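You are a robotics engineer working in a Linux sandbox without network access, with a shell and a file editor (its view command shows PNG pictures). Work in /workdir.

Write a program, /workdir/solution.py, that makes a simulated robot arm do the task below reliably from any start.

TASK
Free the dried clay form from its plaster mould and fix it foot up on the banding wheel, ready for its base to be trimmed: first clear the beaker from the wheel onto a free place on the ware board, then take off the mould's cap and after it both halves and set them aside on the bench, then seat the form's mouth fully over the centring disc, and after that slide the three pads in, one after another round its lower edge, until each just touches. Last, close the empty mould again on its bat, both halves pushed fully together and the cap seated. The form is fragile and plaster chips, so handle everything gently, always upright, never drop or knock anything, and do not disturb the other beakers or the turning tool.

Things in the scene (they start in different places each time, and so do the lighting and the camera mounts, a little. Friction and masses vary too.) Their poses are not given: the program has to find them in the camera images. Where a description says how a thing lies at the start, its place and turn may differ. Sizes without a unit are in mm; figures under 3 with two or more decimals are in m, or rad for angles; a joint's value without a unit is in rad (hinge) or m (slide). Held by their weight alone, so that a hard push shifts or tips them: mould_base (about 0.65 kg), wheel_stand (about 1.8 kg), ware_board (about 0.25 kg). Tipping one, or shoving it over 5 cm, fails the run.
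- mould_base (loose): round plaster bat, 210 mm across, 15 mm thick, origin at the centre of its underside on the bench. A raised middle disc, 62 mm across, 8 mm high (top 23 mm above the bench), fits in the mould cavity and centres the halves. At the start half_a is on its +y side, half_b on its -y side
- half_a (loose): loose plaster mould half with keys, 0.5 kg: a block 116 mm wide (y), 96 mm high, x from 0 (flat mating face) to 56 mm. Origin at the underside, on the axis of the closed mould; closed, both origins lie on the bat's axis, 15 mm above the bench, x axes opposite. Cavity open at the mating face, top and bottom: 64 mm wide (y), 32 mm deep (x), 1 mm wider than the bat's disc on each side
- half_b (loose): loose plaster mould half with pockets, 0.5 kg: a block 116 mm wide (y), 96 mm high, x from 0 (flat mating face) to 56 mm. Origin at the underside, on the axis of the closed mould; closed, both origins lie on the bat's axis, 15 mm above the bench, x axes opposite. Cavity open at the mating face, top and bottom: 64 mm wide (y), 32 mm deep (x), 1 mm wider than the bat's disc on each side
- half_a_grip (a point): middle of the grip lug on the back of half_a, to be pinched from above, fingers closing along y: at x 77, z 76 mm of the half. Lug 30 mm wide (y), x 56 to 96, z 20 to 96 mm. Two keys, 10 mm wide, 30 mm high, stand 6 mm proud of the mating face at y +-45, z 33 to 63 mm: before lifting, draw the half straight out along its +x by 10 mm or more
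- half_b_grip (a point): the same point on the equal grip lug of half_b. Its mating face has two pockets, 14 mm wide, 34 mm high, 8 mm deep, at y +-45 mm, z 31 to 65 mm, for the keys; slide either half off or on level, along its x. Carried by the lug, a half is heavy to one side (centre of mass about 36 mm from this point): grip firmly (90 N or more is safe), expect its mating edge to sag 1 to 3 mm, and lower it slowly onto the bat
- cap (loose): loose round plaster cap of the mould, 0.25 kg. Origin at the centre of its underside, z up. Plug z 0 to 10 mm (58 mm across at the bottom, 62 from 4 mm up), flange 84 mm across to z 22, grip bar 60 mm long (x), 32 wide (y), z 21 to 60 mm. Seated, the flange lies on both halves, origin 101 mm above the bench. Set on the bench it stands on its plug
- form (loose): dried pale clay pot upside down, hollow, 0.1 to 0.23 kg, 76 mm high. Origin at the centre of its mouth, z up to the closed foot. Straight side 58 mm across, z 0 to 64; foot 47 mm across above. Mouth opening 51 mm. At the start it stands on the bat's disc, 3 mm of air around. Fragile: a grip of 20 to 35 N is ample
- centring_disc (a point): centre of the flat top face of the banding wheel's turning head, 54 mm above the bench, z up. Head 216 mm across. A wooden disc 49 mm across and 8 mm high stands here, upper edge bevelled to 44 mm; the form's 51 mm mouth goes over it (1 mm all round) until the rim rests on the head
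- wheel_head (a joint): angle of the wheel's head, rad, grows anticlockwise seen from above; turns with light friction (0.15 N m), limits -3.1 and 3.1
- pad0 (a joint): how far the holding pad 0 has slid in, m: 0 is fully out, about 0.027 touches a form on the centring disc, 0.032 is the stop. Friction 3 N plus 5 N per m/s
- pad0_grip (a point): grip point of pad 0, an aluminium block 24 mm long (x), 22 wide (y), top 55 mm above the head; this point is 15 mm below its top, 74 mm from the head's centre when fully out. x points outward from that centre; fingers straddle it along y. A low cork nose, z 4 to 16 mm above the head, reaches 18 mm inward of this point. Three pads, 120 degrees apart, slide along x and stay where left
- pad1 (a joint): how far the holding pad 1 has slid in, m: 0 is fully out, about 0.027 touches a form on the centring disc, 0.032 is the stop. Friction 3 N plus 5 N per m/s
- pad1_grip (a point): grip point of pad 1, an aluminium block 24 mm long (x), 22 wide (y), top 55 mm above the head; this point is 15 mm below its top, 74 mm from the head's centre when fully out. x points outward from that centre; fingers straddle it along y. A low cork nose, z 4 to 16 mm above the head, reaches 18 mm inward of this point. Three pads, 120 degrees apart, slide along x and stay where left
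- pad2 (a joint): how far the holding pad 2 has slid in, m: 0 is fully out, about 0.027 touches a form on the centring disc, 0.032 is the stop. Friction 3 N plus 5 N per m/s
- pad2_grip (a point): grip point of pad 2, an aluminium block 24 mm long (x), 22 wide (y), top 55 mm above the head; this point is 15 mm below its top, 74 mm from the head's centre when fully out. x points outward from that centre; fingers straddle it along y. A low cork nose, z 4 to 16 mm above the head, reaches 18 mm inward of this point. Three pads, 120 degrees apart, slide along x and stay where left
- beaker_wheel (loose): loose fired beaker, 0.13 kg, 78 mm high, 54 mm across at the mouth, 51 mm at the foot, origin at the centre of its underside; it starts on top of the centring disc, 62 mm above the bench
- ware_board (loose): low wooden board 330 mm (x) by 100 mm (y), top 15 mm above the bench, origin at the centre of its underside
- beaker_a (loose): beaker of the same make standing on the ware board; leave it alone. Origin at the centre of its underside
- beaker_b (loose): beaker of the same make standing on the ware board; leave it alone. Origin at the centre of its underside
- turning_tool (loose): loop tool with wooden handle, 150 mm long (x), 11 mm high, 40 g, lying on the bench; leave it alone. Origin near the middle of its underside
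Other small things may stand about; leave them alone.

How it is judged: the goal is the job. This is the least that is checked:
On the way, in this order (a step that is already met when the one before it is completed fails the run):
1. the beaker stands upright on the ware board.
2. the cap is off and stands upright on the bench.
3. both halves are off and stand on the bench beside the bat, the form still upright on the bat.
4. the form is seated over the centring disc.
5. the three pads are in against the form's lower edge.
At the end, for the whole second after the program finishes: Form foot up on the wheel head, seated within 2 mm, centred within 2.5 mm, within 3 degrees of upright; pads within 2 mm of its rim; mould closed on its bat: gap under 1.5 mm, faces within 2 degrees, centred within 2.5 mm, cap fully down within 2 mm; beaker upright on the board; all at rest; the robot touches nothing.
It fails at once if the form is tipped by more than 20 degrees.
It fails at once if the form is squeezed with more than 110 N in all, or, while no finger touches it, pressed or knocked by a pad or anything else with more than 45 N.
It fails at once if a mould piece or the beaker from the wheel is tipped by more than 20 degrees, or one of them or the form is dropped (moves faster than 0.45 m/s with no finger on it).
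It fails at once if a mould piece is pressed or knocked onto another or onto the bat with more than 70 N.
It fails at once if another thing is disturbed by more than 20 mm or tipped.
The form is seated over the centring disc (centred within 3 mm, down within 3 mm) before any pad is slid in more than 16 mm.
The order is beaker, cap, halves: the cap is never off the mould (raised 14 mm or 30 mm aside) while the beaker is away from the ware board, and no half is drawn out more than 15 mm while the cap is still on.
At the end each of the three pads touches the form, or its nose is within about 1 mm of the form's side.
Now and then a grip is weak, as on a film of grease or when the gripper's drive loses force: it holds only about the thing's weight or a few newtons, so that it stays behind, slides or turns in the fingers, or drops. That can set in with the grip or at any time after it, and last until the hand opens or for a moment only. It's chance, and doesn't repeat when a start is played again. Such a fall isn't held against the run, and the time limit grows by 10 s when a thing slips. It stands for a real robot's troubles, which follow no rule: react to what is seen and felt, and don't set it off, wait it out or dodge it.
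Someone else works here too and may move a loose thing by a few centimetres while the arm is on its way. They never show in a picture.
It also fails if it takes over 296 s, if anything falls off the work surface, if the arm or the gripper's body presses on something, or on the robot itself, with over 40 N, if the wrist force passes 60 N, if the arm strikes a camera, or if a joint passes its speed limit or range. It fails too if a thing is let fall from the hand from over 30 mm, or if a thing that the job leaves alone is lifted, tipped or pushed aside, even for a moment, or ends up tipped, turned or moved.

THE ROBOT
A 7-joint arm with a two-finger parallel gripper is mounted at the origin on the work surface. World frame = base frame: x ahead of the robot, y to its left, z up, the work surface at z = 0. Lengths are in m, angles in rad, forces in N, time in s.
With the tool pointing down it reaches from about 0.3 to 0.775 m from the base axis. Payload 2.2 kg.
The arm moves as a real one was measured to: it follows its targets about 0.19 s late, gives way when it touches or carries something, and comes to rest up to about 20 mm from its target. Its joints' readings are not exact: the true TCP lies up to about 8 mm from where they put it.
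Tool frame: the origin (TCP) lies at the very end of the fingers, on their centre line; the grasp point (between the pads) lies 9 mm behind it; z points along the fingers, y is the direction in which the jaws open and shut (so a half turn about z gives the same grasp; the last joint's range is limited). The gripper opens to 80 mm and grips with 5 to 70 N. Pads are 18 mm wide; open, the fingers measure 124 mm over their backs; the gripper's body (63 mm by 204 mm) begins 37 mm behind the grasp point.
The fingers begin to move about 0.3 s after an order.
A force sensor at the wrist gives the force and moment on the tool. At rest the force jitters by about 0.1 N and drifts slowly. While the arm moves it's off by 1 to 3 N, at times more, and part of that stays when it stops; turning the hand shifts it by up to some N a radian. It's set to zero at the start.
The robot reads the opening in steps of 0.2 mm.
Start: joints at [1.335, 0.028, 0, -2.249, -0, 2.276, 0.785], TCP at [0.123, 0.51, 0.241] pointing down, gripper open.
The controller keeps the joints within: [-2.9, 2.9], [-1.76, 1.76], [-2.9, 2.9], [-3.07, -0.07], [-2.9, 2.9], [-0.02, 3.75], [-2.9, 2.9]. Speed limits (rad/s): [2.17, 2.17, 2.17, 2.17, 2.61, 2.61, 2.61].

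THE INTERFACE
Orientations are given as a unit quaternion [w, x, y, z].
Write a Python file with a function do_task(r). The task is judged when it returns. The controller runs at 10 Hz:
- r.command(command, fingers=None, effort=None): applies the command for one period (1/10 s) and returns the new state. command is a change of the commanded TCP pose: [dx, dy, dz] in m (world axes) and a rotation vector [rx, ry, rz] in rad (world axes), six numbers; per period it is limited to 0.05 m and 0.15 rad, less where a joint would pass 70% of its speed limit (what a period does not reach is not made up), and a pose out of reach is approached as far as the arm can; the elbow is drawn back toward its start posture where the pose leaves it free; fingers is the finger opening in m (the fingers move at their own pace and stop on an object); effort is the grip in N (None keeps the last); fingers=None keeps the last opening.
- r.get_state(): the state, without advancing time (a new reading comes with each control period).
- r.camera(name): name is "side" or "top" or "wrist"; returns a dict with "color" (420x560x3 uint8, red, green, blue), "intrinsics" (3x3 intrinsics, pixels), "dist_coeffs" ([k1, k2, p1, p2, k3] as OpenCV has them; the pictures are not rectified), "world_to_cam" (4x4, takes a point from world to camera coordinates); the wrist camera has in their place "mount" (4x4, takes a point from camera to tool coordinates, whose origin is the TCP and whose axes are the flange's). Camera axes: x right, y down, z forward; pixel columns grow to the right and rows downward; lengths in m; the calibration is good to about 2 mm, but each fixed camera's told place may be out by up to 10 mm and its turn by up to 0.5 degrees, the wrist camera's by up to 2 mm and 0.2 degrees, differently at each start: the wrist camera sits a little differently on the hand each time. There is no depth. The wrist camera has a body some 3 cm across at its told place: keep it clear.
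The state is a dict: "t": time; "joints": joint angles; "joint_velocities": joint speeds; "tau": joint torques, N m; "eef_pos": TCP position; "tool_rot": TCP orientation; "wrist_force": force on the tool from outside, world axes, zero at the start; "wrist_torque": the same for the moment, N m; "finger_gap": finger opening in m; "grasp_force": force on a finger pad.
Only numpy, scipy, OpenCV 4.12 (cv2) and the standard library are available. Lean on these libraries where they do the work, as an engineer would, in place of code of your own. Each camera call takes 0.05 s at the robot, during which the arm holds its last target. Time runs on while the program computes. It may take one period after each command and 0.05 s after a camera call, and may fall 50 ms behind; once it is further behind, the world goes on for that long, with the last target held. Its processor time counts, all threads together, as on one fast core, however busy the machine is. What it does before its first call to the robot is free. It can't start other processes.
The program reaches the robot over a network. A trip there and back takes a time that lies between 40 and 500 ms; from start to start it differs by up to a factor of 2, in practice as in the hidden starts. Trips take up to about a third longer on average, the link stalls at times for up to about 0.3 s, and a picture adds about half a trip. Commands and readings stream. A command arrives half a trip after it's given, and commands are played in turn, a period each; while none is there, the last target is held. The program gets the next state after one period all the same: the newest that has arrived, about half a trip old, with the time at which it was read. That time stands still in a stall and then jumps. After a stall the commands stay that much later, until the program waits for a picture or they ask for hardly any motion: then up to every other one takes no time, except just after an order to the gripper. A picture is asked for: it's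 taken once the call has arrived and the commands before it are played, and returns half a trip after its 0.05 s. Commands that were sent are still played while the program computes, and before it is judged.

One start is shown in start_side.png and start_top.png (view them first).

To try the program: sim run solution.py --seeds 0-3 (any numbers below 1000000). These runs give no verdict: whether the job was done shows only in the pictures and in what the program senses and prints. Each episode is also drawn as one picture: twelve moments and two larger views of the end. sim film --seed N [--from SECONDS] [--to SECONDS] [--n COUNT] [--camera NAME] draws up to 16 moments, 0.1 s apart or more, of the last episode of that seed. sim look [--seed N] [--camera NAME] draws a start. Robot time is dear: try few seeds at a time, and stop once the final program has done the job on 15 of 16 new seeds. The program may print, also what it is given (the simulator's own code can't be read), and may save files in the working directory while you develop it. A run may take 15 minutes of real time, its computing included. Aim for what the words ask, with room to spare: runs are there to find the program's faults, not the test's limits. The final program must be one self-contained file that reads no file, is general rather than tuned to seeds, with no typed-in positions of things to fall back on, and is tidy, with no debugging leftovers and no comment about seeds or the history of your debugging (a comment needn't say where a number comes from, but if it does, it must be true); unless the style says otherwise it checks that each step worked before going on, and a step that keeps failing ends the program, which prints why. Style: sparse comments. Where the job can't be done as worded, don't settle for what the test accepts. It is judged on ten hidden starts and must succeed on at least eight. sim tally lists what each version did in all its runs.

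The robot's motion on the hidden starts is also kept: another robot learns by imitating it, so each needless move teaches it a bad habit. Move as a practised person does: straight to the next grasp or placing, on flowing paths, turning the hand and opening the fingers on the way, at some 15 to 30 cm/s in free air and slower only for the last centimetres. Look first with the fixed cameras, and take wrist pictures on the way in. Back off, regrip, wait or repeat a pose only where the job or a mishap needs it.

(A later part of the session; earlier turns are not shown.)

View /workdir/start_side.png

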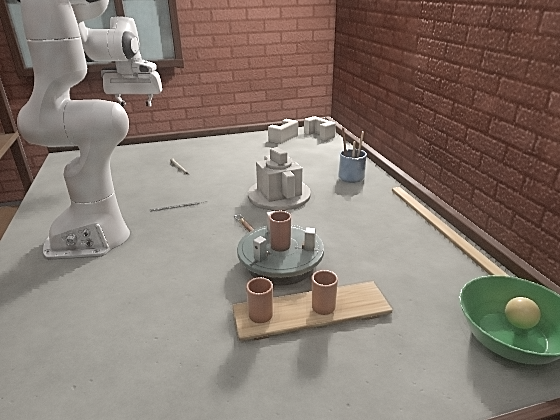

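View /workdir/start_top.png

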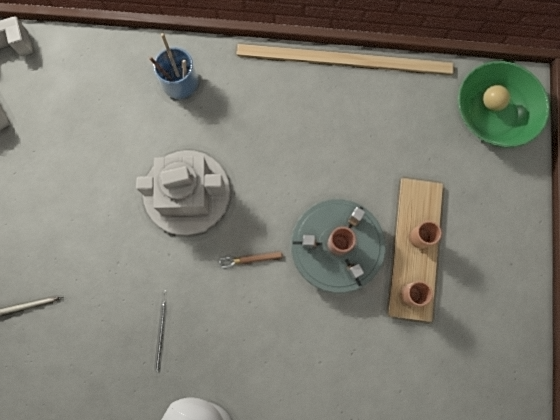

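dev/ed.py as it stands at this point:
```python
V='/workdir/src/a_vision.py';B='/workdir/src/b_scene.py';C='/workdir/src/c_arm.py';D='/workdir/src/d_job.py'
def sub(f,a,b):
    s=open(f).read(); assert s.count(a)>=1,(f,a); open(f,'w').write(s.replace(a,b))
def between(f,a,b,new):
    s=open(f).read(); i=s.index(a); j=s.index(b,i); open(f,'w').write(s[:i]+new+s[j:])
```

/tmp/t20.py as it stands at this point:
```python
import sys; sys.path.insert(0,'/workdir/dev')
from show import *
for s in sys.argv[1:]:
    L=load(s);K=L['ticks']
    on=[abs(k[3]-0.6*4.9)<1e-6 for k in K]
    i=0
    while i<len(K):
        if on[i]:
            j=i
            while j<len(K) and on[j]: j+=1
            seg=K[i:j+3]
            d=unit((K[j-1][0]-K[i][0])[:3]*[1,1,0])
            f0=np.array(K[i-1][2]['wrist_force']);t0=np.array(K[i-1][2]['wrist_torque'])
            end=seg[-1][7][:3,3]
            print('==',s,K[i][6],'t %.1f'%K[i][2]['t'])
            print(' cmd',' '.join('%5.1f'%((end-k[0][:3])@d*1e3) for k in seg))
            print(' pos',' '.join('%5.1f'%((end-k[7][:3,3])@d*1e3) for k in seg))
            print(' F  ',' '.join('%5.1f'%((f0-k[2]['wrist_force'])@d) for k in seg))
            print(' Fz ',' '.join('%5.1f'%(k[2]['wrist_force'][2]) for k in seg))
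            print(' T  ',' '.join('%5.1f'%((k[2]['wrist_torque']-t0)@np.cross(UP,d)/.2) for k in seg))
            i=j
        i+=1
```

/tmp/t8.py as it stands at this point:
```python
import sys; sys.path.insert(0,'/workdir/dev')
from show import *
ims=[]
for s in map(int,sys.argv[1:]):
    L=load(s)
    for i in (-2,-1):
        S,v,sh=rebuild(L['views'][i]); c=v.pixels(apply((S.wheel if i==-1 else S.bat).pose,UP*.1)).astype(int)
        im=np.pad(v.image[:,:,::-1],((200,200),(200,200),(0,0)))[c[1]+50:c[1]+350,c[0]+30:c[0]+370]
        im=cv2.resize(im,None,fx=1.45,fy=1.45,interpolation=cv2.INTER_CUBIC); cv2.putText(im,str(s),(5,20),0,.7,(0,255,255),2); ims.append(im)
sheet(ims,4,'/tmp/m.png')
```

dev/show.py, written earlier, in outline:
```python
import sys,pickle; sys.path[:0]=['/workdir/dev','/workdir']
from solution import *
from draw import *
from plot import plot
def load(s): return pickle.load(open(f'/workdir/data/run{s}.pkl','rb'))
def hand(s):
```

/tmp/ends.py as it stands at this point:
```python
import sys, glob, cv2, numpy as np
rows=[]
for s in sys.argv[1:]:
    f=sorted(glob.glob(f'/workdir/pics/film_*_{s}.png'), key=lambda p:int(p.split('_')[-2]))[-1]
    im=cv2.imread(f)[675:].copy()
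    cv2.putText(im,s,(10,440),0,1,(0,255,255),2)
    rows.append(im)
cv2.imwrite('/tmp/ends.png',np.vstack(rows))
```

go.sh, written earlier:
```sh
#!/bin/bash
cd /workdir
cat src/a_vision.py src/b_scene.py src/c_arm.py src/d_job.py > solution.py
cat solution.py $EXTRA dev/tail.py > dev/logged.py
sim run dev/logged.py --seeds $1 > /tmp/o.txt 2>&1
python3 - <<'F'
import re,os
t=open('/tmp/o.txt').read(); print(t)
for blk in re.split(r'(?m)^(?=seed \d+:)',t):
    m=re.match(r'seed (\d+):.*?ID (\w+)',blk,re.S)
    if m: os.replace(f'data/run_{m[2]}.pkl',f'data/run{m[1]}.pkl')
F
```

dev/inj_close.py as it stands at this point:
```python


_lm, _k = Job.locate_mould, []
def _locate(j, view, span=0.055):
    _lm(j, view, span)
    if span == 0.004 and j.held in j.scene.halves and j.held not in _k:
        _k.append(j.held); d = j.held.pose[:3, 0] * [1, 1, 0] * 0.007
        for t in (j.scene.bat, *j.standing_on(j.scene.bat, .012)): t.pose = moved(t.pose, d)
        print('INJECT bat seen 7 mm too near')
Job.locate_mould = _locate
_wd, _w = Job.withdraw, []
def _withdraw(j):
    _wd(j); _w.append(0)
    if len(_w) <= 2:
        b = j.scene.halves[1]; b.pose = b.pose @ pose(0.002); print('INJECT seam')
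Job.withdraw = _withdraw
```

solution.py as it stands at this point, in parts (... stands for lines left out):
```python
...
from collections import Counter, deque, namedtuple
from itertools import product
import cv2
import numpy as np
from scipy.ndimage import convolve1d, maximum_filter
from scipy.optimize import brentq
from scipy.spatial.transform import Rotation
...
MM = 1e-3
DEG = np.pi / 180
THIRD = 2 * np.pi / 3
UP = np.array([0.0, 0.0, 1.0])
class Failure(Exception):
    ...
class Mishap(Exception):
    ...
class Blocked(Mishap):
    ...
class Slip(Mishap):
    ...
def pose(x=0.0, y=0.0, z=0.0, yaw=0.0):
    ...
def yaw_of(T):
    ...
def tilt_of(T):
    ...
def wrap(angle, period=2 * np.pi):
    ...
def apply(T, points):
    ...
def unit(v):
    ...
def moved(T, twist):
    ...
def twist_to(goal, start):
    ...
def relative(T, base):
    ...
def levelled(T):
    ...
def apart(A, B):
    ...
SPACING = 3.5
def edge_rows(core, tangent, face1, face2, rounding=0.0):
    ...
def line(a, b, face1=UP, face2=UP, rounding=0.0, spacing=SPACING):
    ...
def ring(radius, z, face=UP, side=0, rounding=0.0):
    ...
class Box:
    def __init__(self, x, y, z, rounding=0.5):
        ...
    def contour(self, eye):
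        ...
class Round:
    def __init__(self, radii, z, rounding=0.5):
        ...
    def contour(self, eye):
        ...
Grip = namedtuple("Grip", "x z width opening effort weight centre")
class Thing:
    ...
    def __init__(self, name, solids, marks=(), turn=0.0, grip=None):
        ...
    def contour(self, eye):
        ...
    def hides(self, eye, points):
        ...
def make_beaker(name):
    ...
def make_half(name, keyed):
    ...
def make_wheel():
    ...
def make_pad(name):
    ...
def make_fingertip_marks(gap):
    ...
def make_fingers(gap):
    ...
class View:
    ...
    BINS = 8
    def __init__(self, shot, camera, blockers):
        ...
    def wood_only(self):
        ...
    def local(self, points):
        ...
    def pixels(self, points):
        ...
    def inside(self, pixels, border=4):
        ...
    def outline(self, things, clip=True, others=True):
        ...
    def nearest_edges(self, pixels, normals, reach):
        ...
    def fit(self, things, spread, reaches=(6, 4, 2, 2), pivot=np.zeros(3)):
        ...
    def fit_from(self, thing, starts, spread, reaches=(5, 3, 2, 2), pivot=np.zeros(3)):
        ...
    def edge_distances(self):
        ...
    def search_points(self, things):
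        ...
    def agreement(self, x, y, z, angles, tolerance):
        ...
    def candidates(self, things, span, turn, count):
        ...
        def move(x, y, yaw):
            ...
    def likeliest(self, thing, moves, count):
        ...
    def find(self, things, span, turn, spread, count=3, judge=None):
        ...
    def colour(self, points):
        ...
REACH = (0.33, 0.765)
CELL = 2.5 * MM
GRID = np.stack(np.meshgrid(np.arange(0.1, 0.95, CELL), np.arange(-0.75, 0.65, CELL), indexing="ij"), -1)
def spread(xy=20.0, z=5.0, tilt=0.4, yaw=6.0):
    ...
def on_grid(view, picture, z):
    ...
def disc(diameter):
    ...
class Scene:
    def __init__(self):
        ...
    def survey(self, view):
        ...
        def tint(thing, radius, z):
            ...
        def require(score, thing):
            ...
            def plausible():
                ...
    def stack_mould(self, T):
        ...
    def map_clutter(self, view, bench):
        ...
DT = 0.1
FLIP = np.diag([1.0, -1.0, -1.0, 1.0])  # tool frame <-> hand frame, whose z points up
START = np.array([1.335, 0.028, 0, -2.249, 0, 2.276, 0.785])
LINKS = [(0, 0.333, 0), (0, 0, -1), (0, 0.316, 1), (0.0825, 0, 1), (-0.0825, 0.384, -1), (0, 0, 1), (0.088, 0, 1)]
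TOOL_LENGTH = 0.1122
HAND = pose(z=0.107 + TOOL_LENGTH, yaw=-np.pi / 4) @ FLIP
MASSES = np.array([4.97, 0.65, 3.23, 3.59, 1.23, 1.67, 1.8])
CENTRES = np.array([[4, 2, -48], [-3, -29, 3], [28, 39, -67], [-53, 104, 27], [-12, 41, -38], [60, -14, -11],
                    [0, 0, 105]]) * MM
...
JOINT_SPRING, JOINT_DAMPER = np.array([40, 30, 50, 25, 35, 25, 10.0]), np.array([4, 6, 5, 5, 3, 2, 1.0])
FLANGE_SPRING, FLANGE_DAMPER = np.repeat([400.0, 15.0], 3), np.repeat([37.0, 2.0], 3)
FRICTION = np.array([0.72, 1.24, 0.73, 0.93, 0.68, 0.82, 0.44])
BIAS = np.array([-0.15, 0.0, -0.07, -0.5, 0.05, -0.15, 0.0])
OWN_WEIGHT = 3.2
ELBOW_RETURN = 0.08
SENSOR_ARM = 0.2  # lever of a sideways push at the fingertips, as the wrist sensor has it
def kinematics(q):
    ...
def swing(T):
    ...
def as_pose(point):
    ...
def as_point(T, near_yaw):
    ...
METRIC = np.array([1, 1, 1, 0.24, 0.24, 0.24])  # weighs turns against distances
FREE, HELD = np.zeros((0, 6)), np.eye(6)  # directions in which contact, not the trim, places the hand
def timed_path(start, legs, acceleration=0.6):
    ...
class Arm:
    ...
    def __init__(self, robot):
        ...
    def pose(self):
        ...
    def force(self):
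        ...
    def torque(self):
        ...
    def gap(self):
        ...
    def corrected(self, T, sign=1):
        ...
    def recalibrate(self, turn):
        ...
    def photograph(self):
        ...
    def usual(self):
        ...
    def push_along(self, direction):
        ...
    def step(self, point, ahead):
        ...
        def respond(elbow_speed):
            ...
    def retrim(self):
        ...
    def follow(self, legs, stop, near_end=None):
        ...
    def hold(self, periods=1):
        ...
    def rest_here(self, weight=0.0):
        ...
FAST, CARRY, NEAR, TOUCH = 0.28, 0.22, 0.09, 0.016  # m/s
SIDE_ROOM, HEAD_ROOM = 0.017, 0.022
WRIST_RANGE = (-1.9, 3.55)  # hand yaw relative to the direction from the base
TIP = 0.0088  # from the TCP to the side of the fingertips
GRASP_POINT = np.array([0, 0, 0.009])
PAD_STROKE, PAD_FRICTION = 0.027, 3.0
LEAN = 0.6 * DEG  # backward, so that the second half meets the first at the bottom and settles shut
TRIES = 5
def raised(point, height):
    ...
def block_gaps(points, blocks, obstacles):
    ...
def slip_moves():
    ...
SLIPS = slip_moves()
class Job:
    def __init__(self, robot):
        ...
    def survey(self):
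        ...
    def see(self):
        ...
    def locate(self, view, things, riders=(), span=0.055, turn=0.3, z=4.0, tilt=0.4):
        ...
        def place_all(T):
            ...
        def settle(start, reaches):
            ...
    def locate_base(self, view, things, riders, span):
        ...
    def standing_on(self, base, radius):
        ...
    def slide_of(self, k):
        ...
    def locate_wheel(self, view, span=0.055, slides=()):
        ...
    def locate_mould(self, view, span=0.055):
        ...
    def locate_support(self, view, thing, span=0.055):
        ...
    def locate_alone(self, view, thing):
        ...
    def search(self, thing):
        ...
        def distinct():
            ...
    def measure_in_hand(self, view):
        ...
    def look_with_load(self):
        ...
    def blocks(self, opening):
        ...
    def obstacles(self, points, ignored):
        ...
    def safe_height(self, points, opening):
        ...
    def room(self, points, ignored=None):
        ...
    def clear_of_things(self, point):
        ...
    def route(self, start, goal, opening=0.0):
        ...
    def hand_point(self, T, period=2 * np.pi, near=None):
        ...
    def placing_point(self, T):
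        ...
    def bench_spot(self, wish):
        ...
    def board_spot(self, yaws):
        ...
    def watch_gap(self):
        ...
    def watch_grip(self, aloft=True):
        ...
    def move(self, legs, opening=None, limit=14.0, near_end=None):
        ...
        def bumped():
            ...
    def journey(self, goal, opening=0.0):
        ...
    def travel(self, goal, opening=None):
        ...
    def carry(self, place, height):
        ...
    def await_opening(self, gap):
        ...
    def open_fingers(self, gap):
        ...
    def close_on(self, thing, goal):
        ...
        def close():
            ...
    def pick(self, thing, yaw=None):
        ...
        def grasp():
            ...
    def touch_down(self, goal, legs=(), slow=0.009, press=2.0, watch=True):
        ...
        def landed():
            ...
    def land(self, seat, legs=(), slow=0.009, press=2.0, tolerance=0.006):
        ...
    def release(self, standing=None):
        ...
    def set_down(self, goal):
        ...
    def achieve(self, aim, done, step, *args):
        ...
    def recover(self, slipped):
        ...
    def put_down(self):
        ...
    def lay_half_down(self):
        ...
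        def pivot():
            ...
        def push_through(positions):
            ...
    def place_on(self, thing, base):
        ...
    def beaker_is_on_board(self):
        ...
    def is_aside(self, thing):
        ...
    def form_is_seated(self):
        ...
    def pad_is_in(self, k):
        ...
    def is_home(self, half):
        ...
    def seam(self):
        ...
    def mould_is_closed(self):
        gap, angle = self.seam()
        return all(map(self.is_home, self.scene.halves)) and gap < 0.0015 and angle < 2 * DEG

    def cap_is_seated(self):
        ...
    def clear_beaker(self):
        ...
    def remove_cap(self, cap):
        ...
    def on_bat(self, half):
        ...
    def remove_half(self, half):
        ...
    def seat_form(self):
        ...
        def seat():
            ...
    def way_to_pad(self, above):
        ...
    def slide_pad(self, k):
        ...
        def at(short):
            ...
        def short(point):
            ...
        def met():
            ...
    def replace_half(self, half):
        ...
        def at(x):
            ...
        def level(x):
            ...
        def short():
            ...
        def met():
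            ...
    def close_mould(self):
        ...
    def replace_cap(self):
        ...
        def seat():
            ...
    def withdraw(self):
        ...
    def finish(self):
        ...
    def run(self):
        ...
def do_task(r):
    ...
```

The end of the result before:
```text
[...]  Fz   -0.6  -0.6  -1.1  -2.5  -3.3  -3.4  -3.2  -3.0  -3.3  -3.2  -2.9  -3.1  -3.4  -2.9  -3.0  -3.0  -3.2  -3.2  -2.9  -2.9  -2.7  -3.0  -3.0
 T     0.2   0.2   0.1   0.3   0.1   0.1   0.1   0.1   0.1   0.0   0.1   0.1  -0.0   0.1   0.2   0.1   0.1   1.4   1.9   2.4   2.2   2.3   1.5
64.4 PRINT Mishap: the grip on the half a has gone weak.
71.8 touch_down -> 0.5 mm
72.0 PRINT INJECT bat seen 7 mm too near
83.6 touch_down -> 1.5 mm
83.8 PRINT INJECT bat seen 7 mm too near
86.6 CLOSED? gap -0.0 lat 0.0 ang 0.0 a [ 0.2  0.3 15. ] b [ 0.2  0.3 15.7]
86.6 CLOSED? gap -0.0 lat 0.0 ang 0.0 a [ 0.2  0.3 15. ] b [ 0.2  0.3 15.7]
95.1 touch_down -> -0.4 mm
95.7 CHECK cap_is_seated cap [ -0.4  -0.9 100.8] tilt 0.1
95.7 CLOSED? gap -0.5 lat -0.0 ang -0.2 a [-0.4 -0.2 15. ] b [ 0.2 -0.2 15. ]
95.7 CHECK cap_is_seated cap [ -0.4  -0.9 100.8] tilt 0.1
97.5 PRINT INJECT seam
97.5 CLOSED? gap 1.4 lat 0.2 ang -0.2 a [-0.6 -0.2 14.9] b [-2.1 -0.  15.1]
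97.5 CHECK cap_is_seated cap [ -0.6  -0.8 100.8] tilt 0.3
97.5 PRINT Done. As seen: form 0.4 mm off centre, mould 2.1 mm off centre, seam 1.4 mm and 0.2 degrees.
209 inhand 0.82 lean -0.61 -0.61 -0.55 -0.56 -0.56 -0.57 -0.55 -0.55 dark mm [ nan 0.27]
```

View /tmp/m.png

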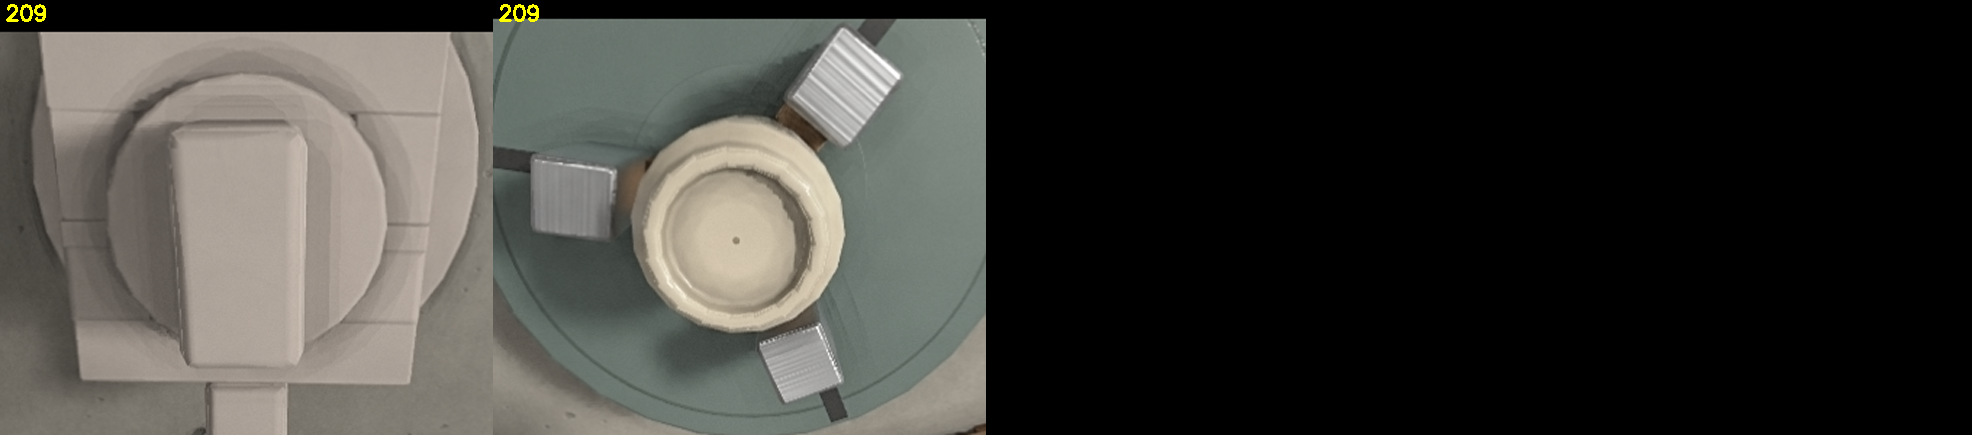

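```bash
cd /workdir && python3 - <<'E'
import sys; sys.path.insert(0,'dev')
from ed import *
sub(D,'and gap < 0.0015 and angle','and gap < MM and angle')
E
sed -i 's/pose(0.002); print/pose(0.0025); print/; s/if span == 0.004 and/if False and/' dev/inj_close.py
EXTRA=dev/inj_close.py dev/go.sh 207 | tail -14; python3 /tmp/t20.py 207; python3 dev/show.py 207 ev 60 130 | grep -E "CLOSED|CHECK|PRINT|touch"; python3 /tmp/t8.py 207
```

View /tmp/m.png

```text
  peaks (forces smoothed over 0.04 s; joint_speed as a share of its limit): {'wrist_N': 5.72, 'joint_speed': 0.4}
  printed:
    65.9 Mishap: the half a has slipped in the fingers.
    99.7 INJECT seam
    99.7 Mishap: the check that the capped mould is closed has failed.
    100.6 INJECT seam
    108.4 Done. As seen: form 0.5 mm off centre, mould 1.8 mm off centre, seam 0.9 mm and 0.3 degrees.
    job time 108.4
    FINAL gap 0.9 lat -0.0 ang -0.3 off a 1.8 b 0.9 cap dz 0.2
    AUDIT form off 1.1 dz 0.5 tilt 0.5 pad gaps [-0.0, 0.0, 2.0]
    ID 6d1b51
seed 207 drawn, picture: /workdir/pics/film_74_207.png
1 run

== 207 half a t 75.4
 cmd  13.8  13.3  12.4  11.1   9.6   8.1   6.6   5.2   3.9   2.9   1.9   0.9  -0.0  -1.0  -2.0  -2.9  -3.9  -4.9  -5.8  -6.8  -7.8  -7.8  -7.8  -0.3  -0.3  -0.3
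 pos  17.8  17.9  17.9  17.8  16.9  15.9  14.7  13.1  11.2   9.5   8.4   7.4   6.3   5.4   4.6   3.7   2.5   1.4   0.5   0.1  -0.1  -0.1  -0.3  -0.3  -0.2   0.0
 F     0.6   0.5   0.8   0.6   0.5   1.0   0.9   1.0   0.2  -0.1   0.4   0.4   0.4   0.6   0.8   0.7   0.2   0.7   0.8   1.0   1.6   1.8   2.4   2.3   2.3   0.3
 Fz   -0.0   0.1   0.7   0.5   0.8   0.5   0.7   0.6   0.7   1.2   0.3   0.6   0.3   0.3   0.7   0.5   0.7   0.7   0.4  -0.0   0.2   0.4   0.2   0.2   0.2  -1.2
 T     0.1   0.2   0.2   0.2   0.3   0.3   0.2   0.2   0.0   0.2   0.3   0.2   0.2   0.4   0.3   0.3   0.3   0.3   0.2   0.7   1.8   2.1   2.9   2.7   2.7   0.2
== 207 half b t 86.0
 cmd  16.9  16.2  14.8  12.8  10.4   8.1   5.9   4.2   2.8   1.6   0.6  -0.4  -1.4  -2.4  -3.4  -4.4  -5.3  -6.3  -7.3  -8.3  -8.3  -8.3  -0.3  -0.3  -0.3
 pos  17.1  17.1  17.1  16.9  16.0  14.1  11.8   9.5   7.3   5.8   4.4   3.2   2.4   2.2   2.1   1.9   1.6   1.2   0.2  -0.4  -0.3  -0.3  -0.3  -0.3   0.0
 F     0.0  -0.0   0.4   0.3   0.4   0.5   0.6   0.5   0.5   0.4   0.2   0.2   1.2   1.3   1.6   1.9   2.0   2.2   2.3   3.5   3.7   3.9   3.9   3.9   1.1
 Fz   -0.6  -0.6  -0.5  -2.5  -3.2  -2.7  -2.5  -2.5  -2.6  -3.1  -2.9  -2.8  -2.6  -2.6  -2.6  -2.7  -2.7  -2.5  -2.7  -1.8  -1.8  -1.7  -2.0  -2.0  -3.4
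 T    -0.1  -0.1   0.1   0.5   0.6   0.6   0.5   0.6   0.5   0.6   0.5   0.6   1.8   2.0   2.1   2.7   3.0   3.0   2.9   4.8   5.0   5.3   5.2   5.2   1.8
== 207 half b t 104.5
 cmd   5.4   5.3   4.9   4.2   3.4   2.4   1.4   0.5  -0.5  -1.5  -2.5  -3.5  -4.5  -5.5  -6.5  -6.5  -6.5  -0.2  -0.2  -0.2
 pos   3.6   3.9   4.0   4.0   3.9   3.9   3.8   3.7   3.6   3.5   3.2   2.6   1.6   0.5  -0.1  -0.1  -0.2  -0.2  -0.0   0.0
 F    -0.1   0.1  -0.1   0.1   0.3   0.8   1.3   1.7   2.0   2.3   2.4   2.3   2.3   2.0   4.4   4.5   4.2   4.2   3.4   1.7
 Fz   -5.0  -5.4  -4.2  -3.6  -3.4  -3.0  -2.8  -2.3  -2.4  -2.5  -2.7  -2.4  -3.2  -3.5  -4.1  -3.8  -3.3  -3.2  -3.2  -3.7
 T     0.1   0.2   0.1   0.1   0.4   1.0   1.6   2.0   2.4   2.6   2.8   2.7   2.5   2.4   4.9   4.9   4.9   4.9   3.9   2.2
65.9 PRINT Mishap: the half a has slipped in the fingers.
66.9 touch_down -> 2.7 mm
85.7 touch_down -> 1.3 mm
88.8 CLOSED? gap -0.0 lat -1.1 ang -0.5 a [-0.1  0.3 15. ] b [-0.1 -0.8 15.6]
88.8 CLOSED? gap -0.0 lat -1.1 ang -0.5 a [-0.1  0.3 15. ] b [-0.1 -0.8 15.6]
97.3 touch_down -> -0.2 mm
98.0 CHECK cap_is_seated cap [  0.3   0.2 101. ] tilt 0.5
98.0 CLOSED? gap 0.8 lat -1.4 ang 0.1 a [ 1.1  0.5 15.1] b [ 0.3 -0.8 15.6]
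98.0 CHECK cap_is_seated cap [  0.3   0.2 101. ] tilt 0.5
99.7 PRINT INJECT seam
99.7 CLOSED? gap 3.3 lat 0.1 ang -0.2 a [ 1.5  0.5 14.9] b [-1.8  0.5 15. ]
99.7 PRINT Mishap: the check that the capped mould is closed has failed.
99.7 CLOSED? gap 3.3 lat 0.1 ang -0.2 a [ 1.5  0.5 14.9] b [-1.8  0.5 15. ]
99.7 CLOSED? gap 3.3 lat 0.1 ang -0.2 a [ 1.5  0.5 14.9] b [-1.8  0.5 15. ]
100.6 PRINT INJECT seam
100.6 CLOSED? gap 3.3 lat 0.1 ang -0.1 a [ 1.6  0.5 14.9] b [-1.8  0.6 14.9]
108.4 CLOSED? gap 0.9 lat -0.0 ang -0.3 a [ 1.7  0.4 14.9] b [ 0.8  0.4 15. ]
108.4 CHECK cap_is_seated cap [  1.7   0.7 101.1] tilt 0.7
108.4 PRINT Done. As seen: form 0.5 mm off centre, mould 1.8 mm off centre, seam 0.9 mm and 0.3 degrees.
```

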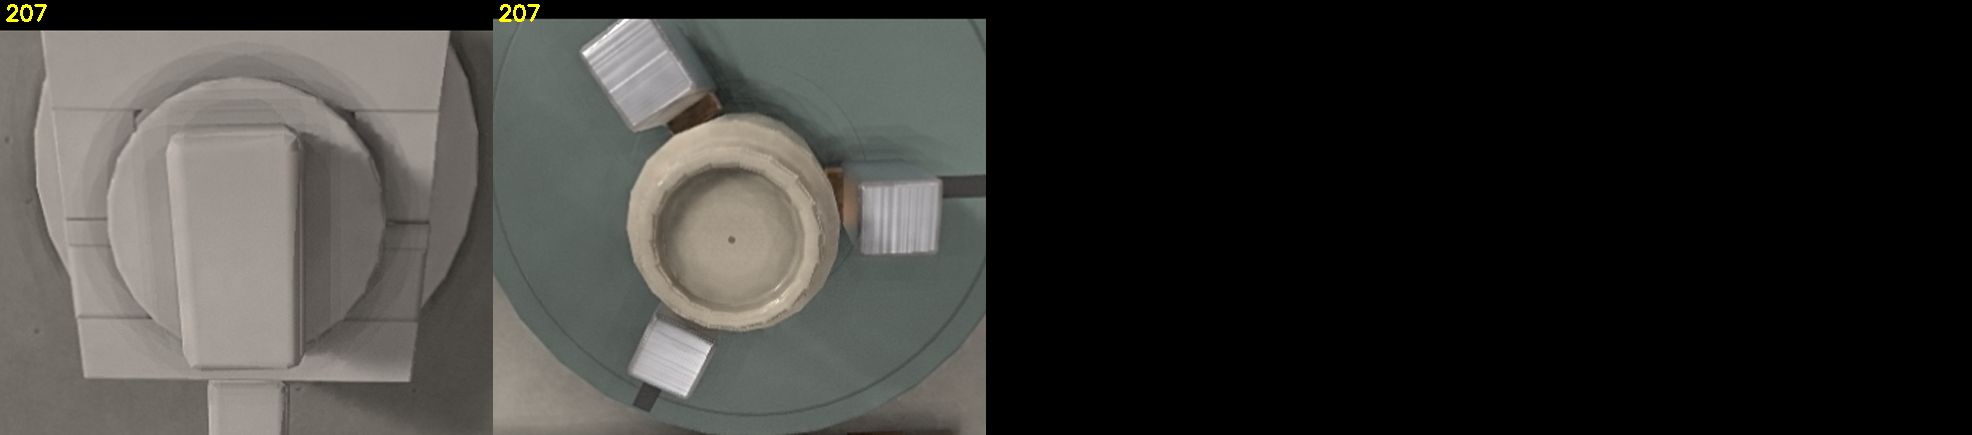

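```bash
cd /workdir && cat > /tmp/t23.py <<'E'
import sys; sys.path.insert(0,'/workdir/dev')
from show import *
def seam(S):
    a,b=S.halves;T=relative(b.pose,a.pose)@pose(yaw=np.pi);return -T[0,3]*1e3,yaw_of(T)/DEG
for s in sys.argv[1:]:
    L=load(s)
    c=[V for V in L['views'] if any(n==['bat','half a','half b'] for n,_,_ in V['fits']) and not V['held']]
    out=[]
    for V in (c[0],c[-1]):
        S,v,_=rebuild(V)
        v.camera=v.camera.copy()
        g0=seam(S)
        a,b=S.halves; z0=a.pose[2,3]
        b.pose=a.pose@pose(yaw=np.pi)
        v.fit([a,b],spread(2,3,0.4,1.5),(4,2,2))
        dz=(a.pose[2,3]-z0)*1e3
        for h in (a,b): v.fit([h],spread(2,0.05,0.02,1.5),(4,2,2))
        out.append('%5.1f %5.1f -> dz %4.1f %5.1f %5.1f'%(*g0,dz,*seam(S)))
    print('%4s'%s,'  |  '.join(out))
E
python3 /tmp/t23.py 207 209 210 204 100 101 102 103 104 105 10 20 14 17 21 5
```

```text
 207  -0.0  -0.0 -> dz -0.5   0.4  -0.1  |    0.9  -0.3 -> dz  0.4   0.7  -0.3
 209  -0.0  -0.0 -> dz -0.2  -0.0   0.5  |   -0.6  -0.2 -> dz -0.4  -0.3  -0.2
 210   0.0  -0.0 -> dz -0.3  -0.9  -0.7  |    0.0   0.2 -> dz  0.0   0.0   0.2
 204  -0.0  -0.0 -> dz  0.0   0.2  -0.3  |    0.3   0.4 -> dz -0.0   0.1   0.1
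 100   0.0  -0.0 -> dz  0.1  -0.0  -0.2  |    0.0   0.4 -> dz  1.0   0.6  -0.3
 101  -0.0  -0.0 -> dz  0.0  -0.0  -0.0  |    0.9  -0.3 -> dz -0.2  -0.3   0.1
 102   0.0  -0.0 -> dz -0.2   0.3  -0.5  |    0.5   0.4 -> dz  0.4  -0.0  -0.1
 103  -0.0  -0.0 -> dz  0.0  -0.0  -0.0  |   -0.1  -0.2 -> dz  0.1  -0.1  -0.2
 104  -0.0  -0.0 -> dz  0.3   0.0   0.5  |   -0.1  -1.5 -> dz  1.0   0.1  -0.8
 105   0.0  -0.0 -> dz -0.3   0.4  -0.5  |   -0.0  -0.1 -> dz  0.3  -0.0  -0.1
  10   0.0  -0.0 -> dz -0.3  -0.4   0.1  |    0.4  -0.9 -> dz  0.9  -0.2  -0.3
  20  -0.0  -0.0 -> dz -1.5  -0.7  -0.6  |    0.3   0.3 -> dz  0.2   0.2   0.3
  14  -0.0  -0.0 -> dz -0.3   2.2  -0.6  |   -0.4   1.3 -> dz  0.0   0.3   0.5
  17  -0.0  -0.0 -> dz -0.5   0.1  -0.2  |    0.2  -0.8 -> dz  0.4   0.0  -0.7
  21  -0.0  -0.0 -> dz -0.2  -0.3  -0.1  |    0.3  -1.3 -> dz  1.0   0.2  -0.8
   5  -0.0  -0.0 -> dz -0.4   0.2   0.4  |    0.1   0.5 -> dz  0.3   0.1   0.4
```

```bash
cd /workdir && python3 - <<'E'
import sys; sys.path.insert(0,'dev')
from ed import *
sub(D,'and gap < MM and angle','and gap < 0.0013 and angle')
E
cat src/a_vision.py src/b_scene.py src/c_arm.py src/d_job.py > solution.py; python3 -m pyflakes solution.py; awk 'length>120' solution.py
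sim run solution.py --seeds 300-303 2>&1 | grep -v drawn; python3 /tmp/ends.py 300 301 302 303
```

View /tmp/ends.png

```text
seed 300: ran (93.99 s, 3.3 s of it while the program computed)
  peaks (forces smoothed over 0.04 s; joint_speed as a share of its limit): {'wrist_N': 5.94, 'joint_speed': 0.4}
  printed:
    Mishap: the grip on the cap has gone weak.
    Done. As seen: form 0.5 mm off centre, mould 1.4 mm off centre, seam 0.0 mm and 0.8 degrees.
seed 301: ran (98.12 s, 3.73 s of it while the program computed)
  peaks (forces smoothed over 0.04 s; joint_speed as a share of its limit): {'wrist_N': 5.71, 'joint_speed': 0.39}
  printed:
    Mishap: the grip on the half a has gone weak.
    Done. As seen: form 0.2 mm off centre, mould 1.1 mm off centre, seam 0.1 mm and 0.0 degrees.
seed 302: ran (99.38 s, 3.62 s of it while the program computed)
  peaks (forces smoothed over 0.04 s; joint_speed as a share of its limit): {'wrist_N': 6.57, 'joint_speed': 0.38}
  printed:
    Mishap: the half a has turned in the fingers.
    Done. As seen: form 0.7 mm off centre, mould 1.3 mm off centre, seam 0.5 mm and 1.0 degrees.
seed 303: ran (92.32 s, 3.5 s of it while the program computed)
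  peaks (forces smoothed over 0.04 s; joint_speed as a share of its limit): {'wrist_N': 6.72, 'joint_speed': 0.4}
  printed:
    Done. As seen: form 0.2 mm off centre, mould 1.2 mm off centre, seam 0.6 mm and 0.5 degrees.
4 run
```

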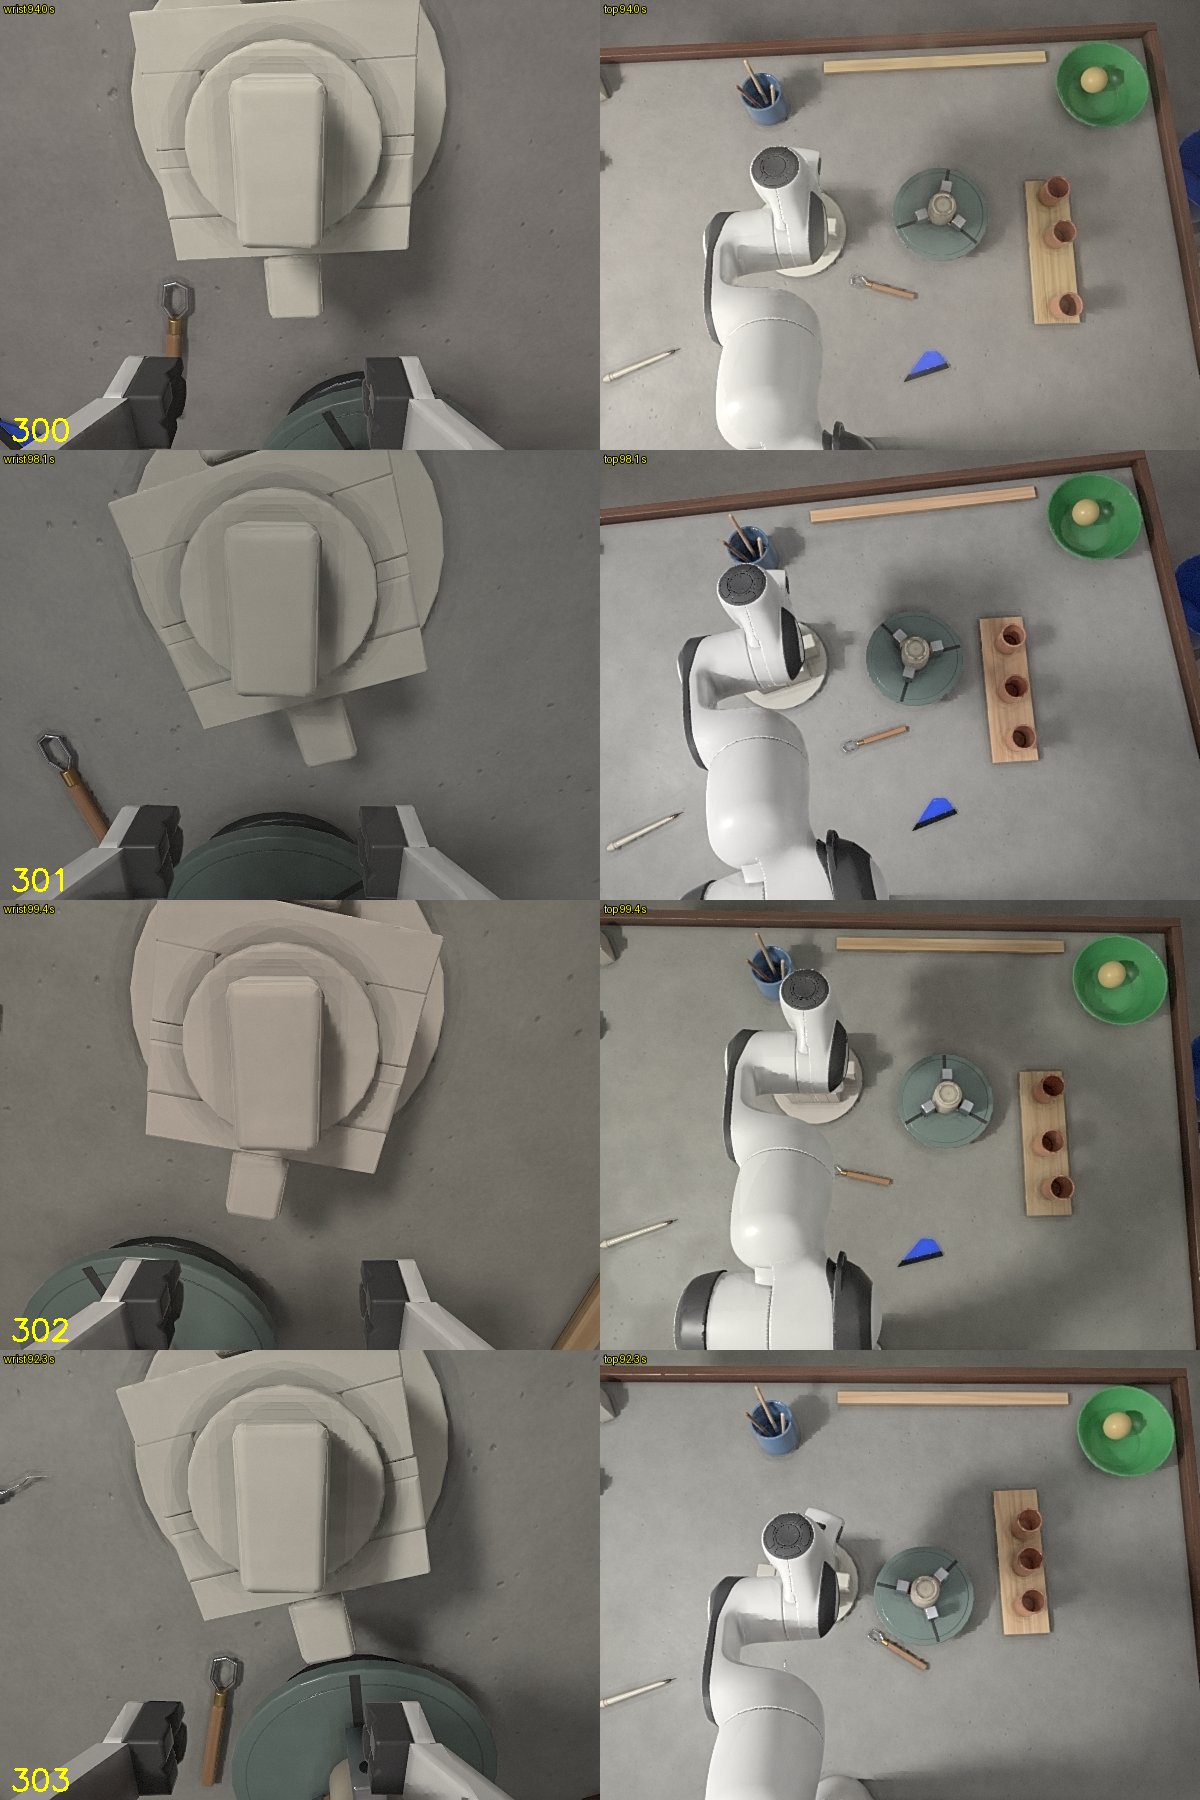

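```bash
cd /workdir && sim run solution.py --seeds 304-307 2>&1 | grep -v drawn; python3 /tmp/ends.py 304 305 306 307
```

View /tmp/ends.png

```text
seed 304: ran (96.07 s, 3.22 s of it while the program computed)
  peaks (forces smoothed over 0.04 s; joint_speed as a share of its limit): {'wrist_N': 6.34, 'joint_speed': 0.39}
  printed:
    Mishap: the half a has turned in the fingers.
    Done. As seen: form 0.4 mm off centre, mould 1.1 mm off centre, seam 0.0 mm and 0.2 degrees.
seed 305: ran (95.61 s, 3.22 s of it while the program computed)
  peaks (forces smoothed over 0.04 s; joint_speed as a share of its limit): {'wrist_N': 6.48, 'joint_speed': 0.37}
  printed:
    Done. As seen: form 0.1 mm off centre, mould 1.7 mm off centre, seam 0.0 mm and 0.2 degrees.
seed 306: ran (93.07 s, 3.04 s of it while the program computed)
  peaks (forces smoothed over 0.04 s; joint_speed as a share of its limit): {'wrist_N': 9.4, 'joint_speed': 0.42}
  printed:
    Done. As seen: form 0.7 mm off centre, mould 1.0 mm off centre, seam 0.0 mm and 0.2 degrees.
seed 307: ran (97.83 s, 3.48 s of it while the program computed)
  peaks (forces smoothed over 0.04 s; joint_speed as a share of its limit): {'wrist_N': 7.63, 'joint_speed': 0.4}
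  printed:
    Mishap: the grip on the cap has gone weak.
    Done. As seen: form 0.2 mm off centre, mould 1.4 mm off centre, seam 0.0 mm and 0.2 degrees.
4 run
```

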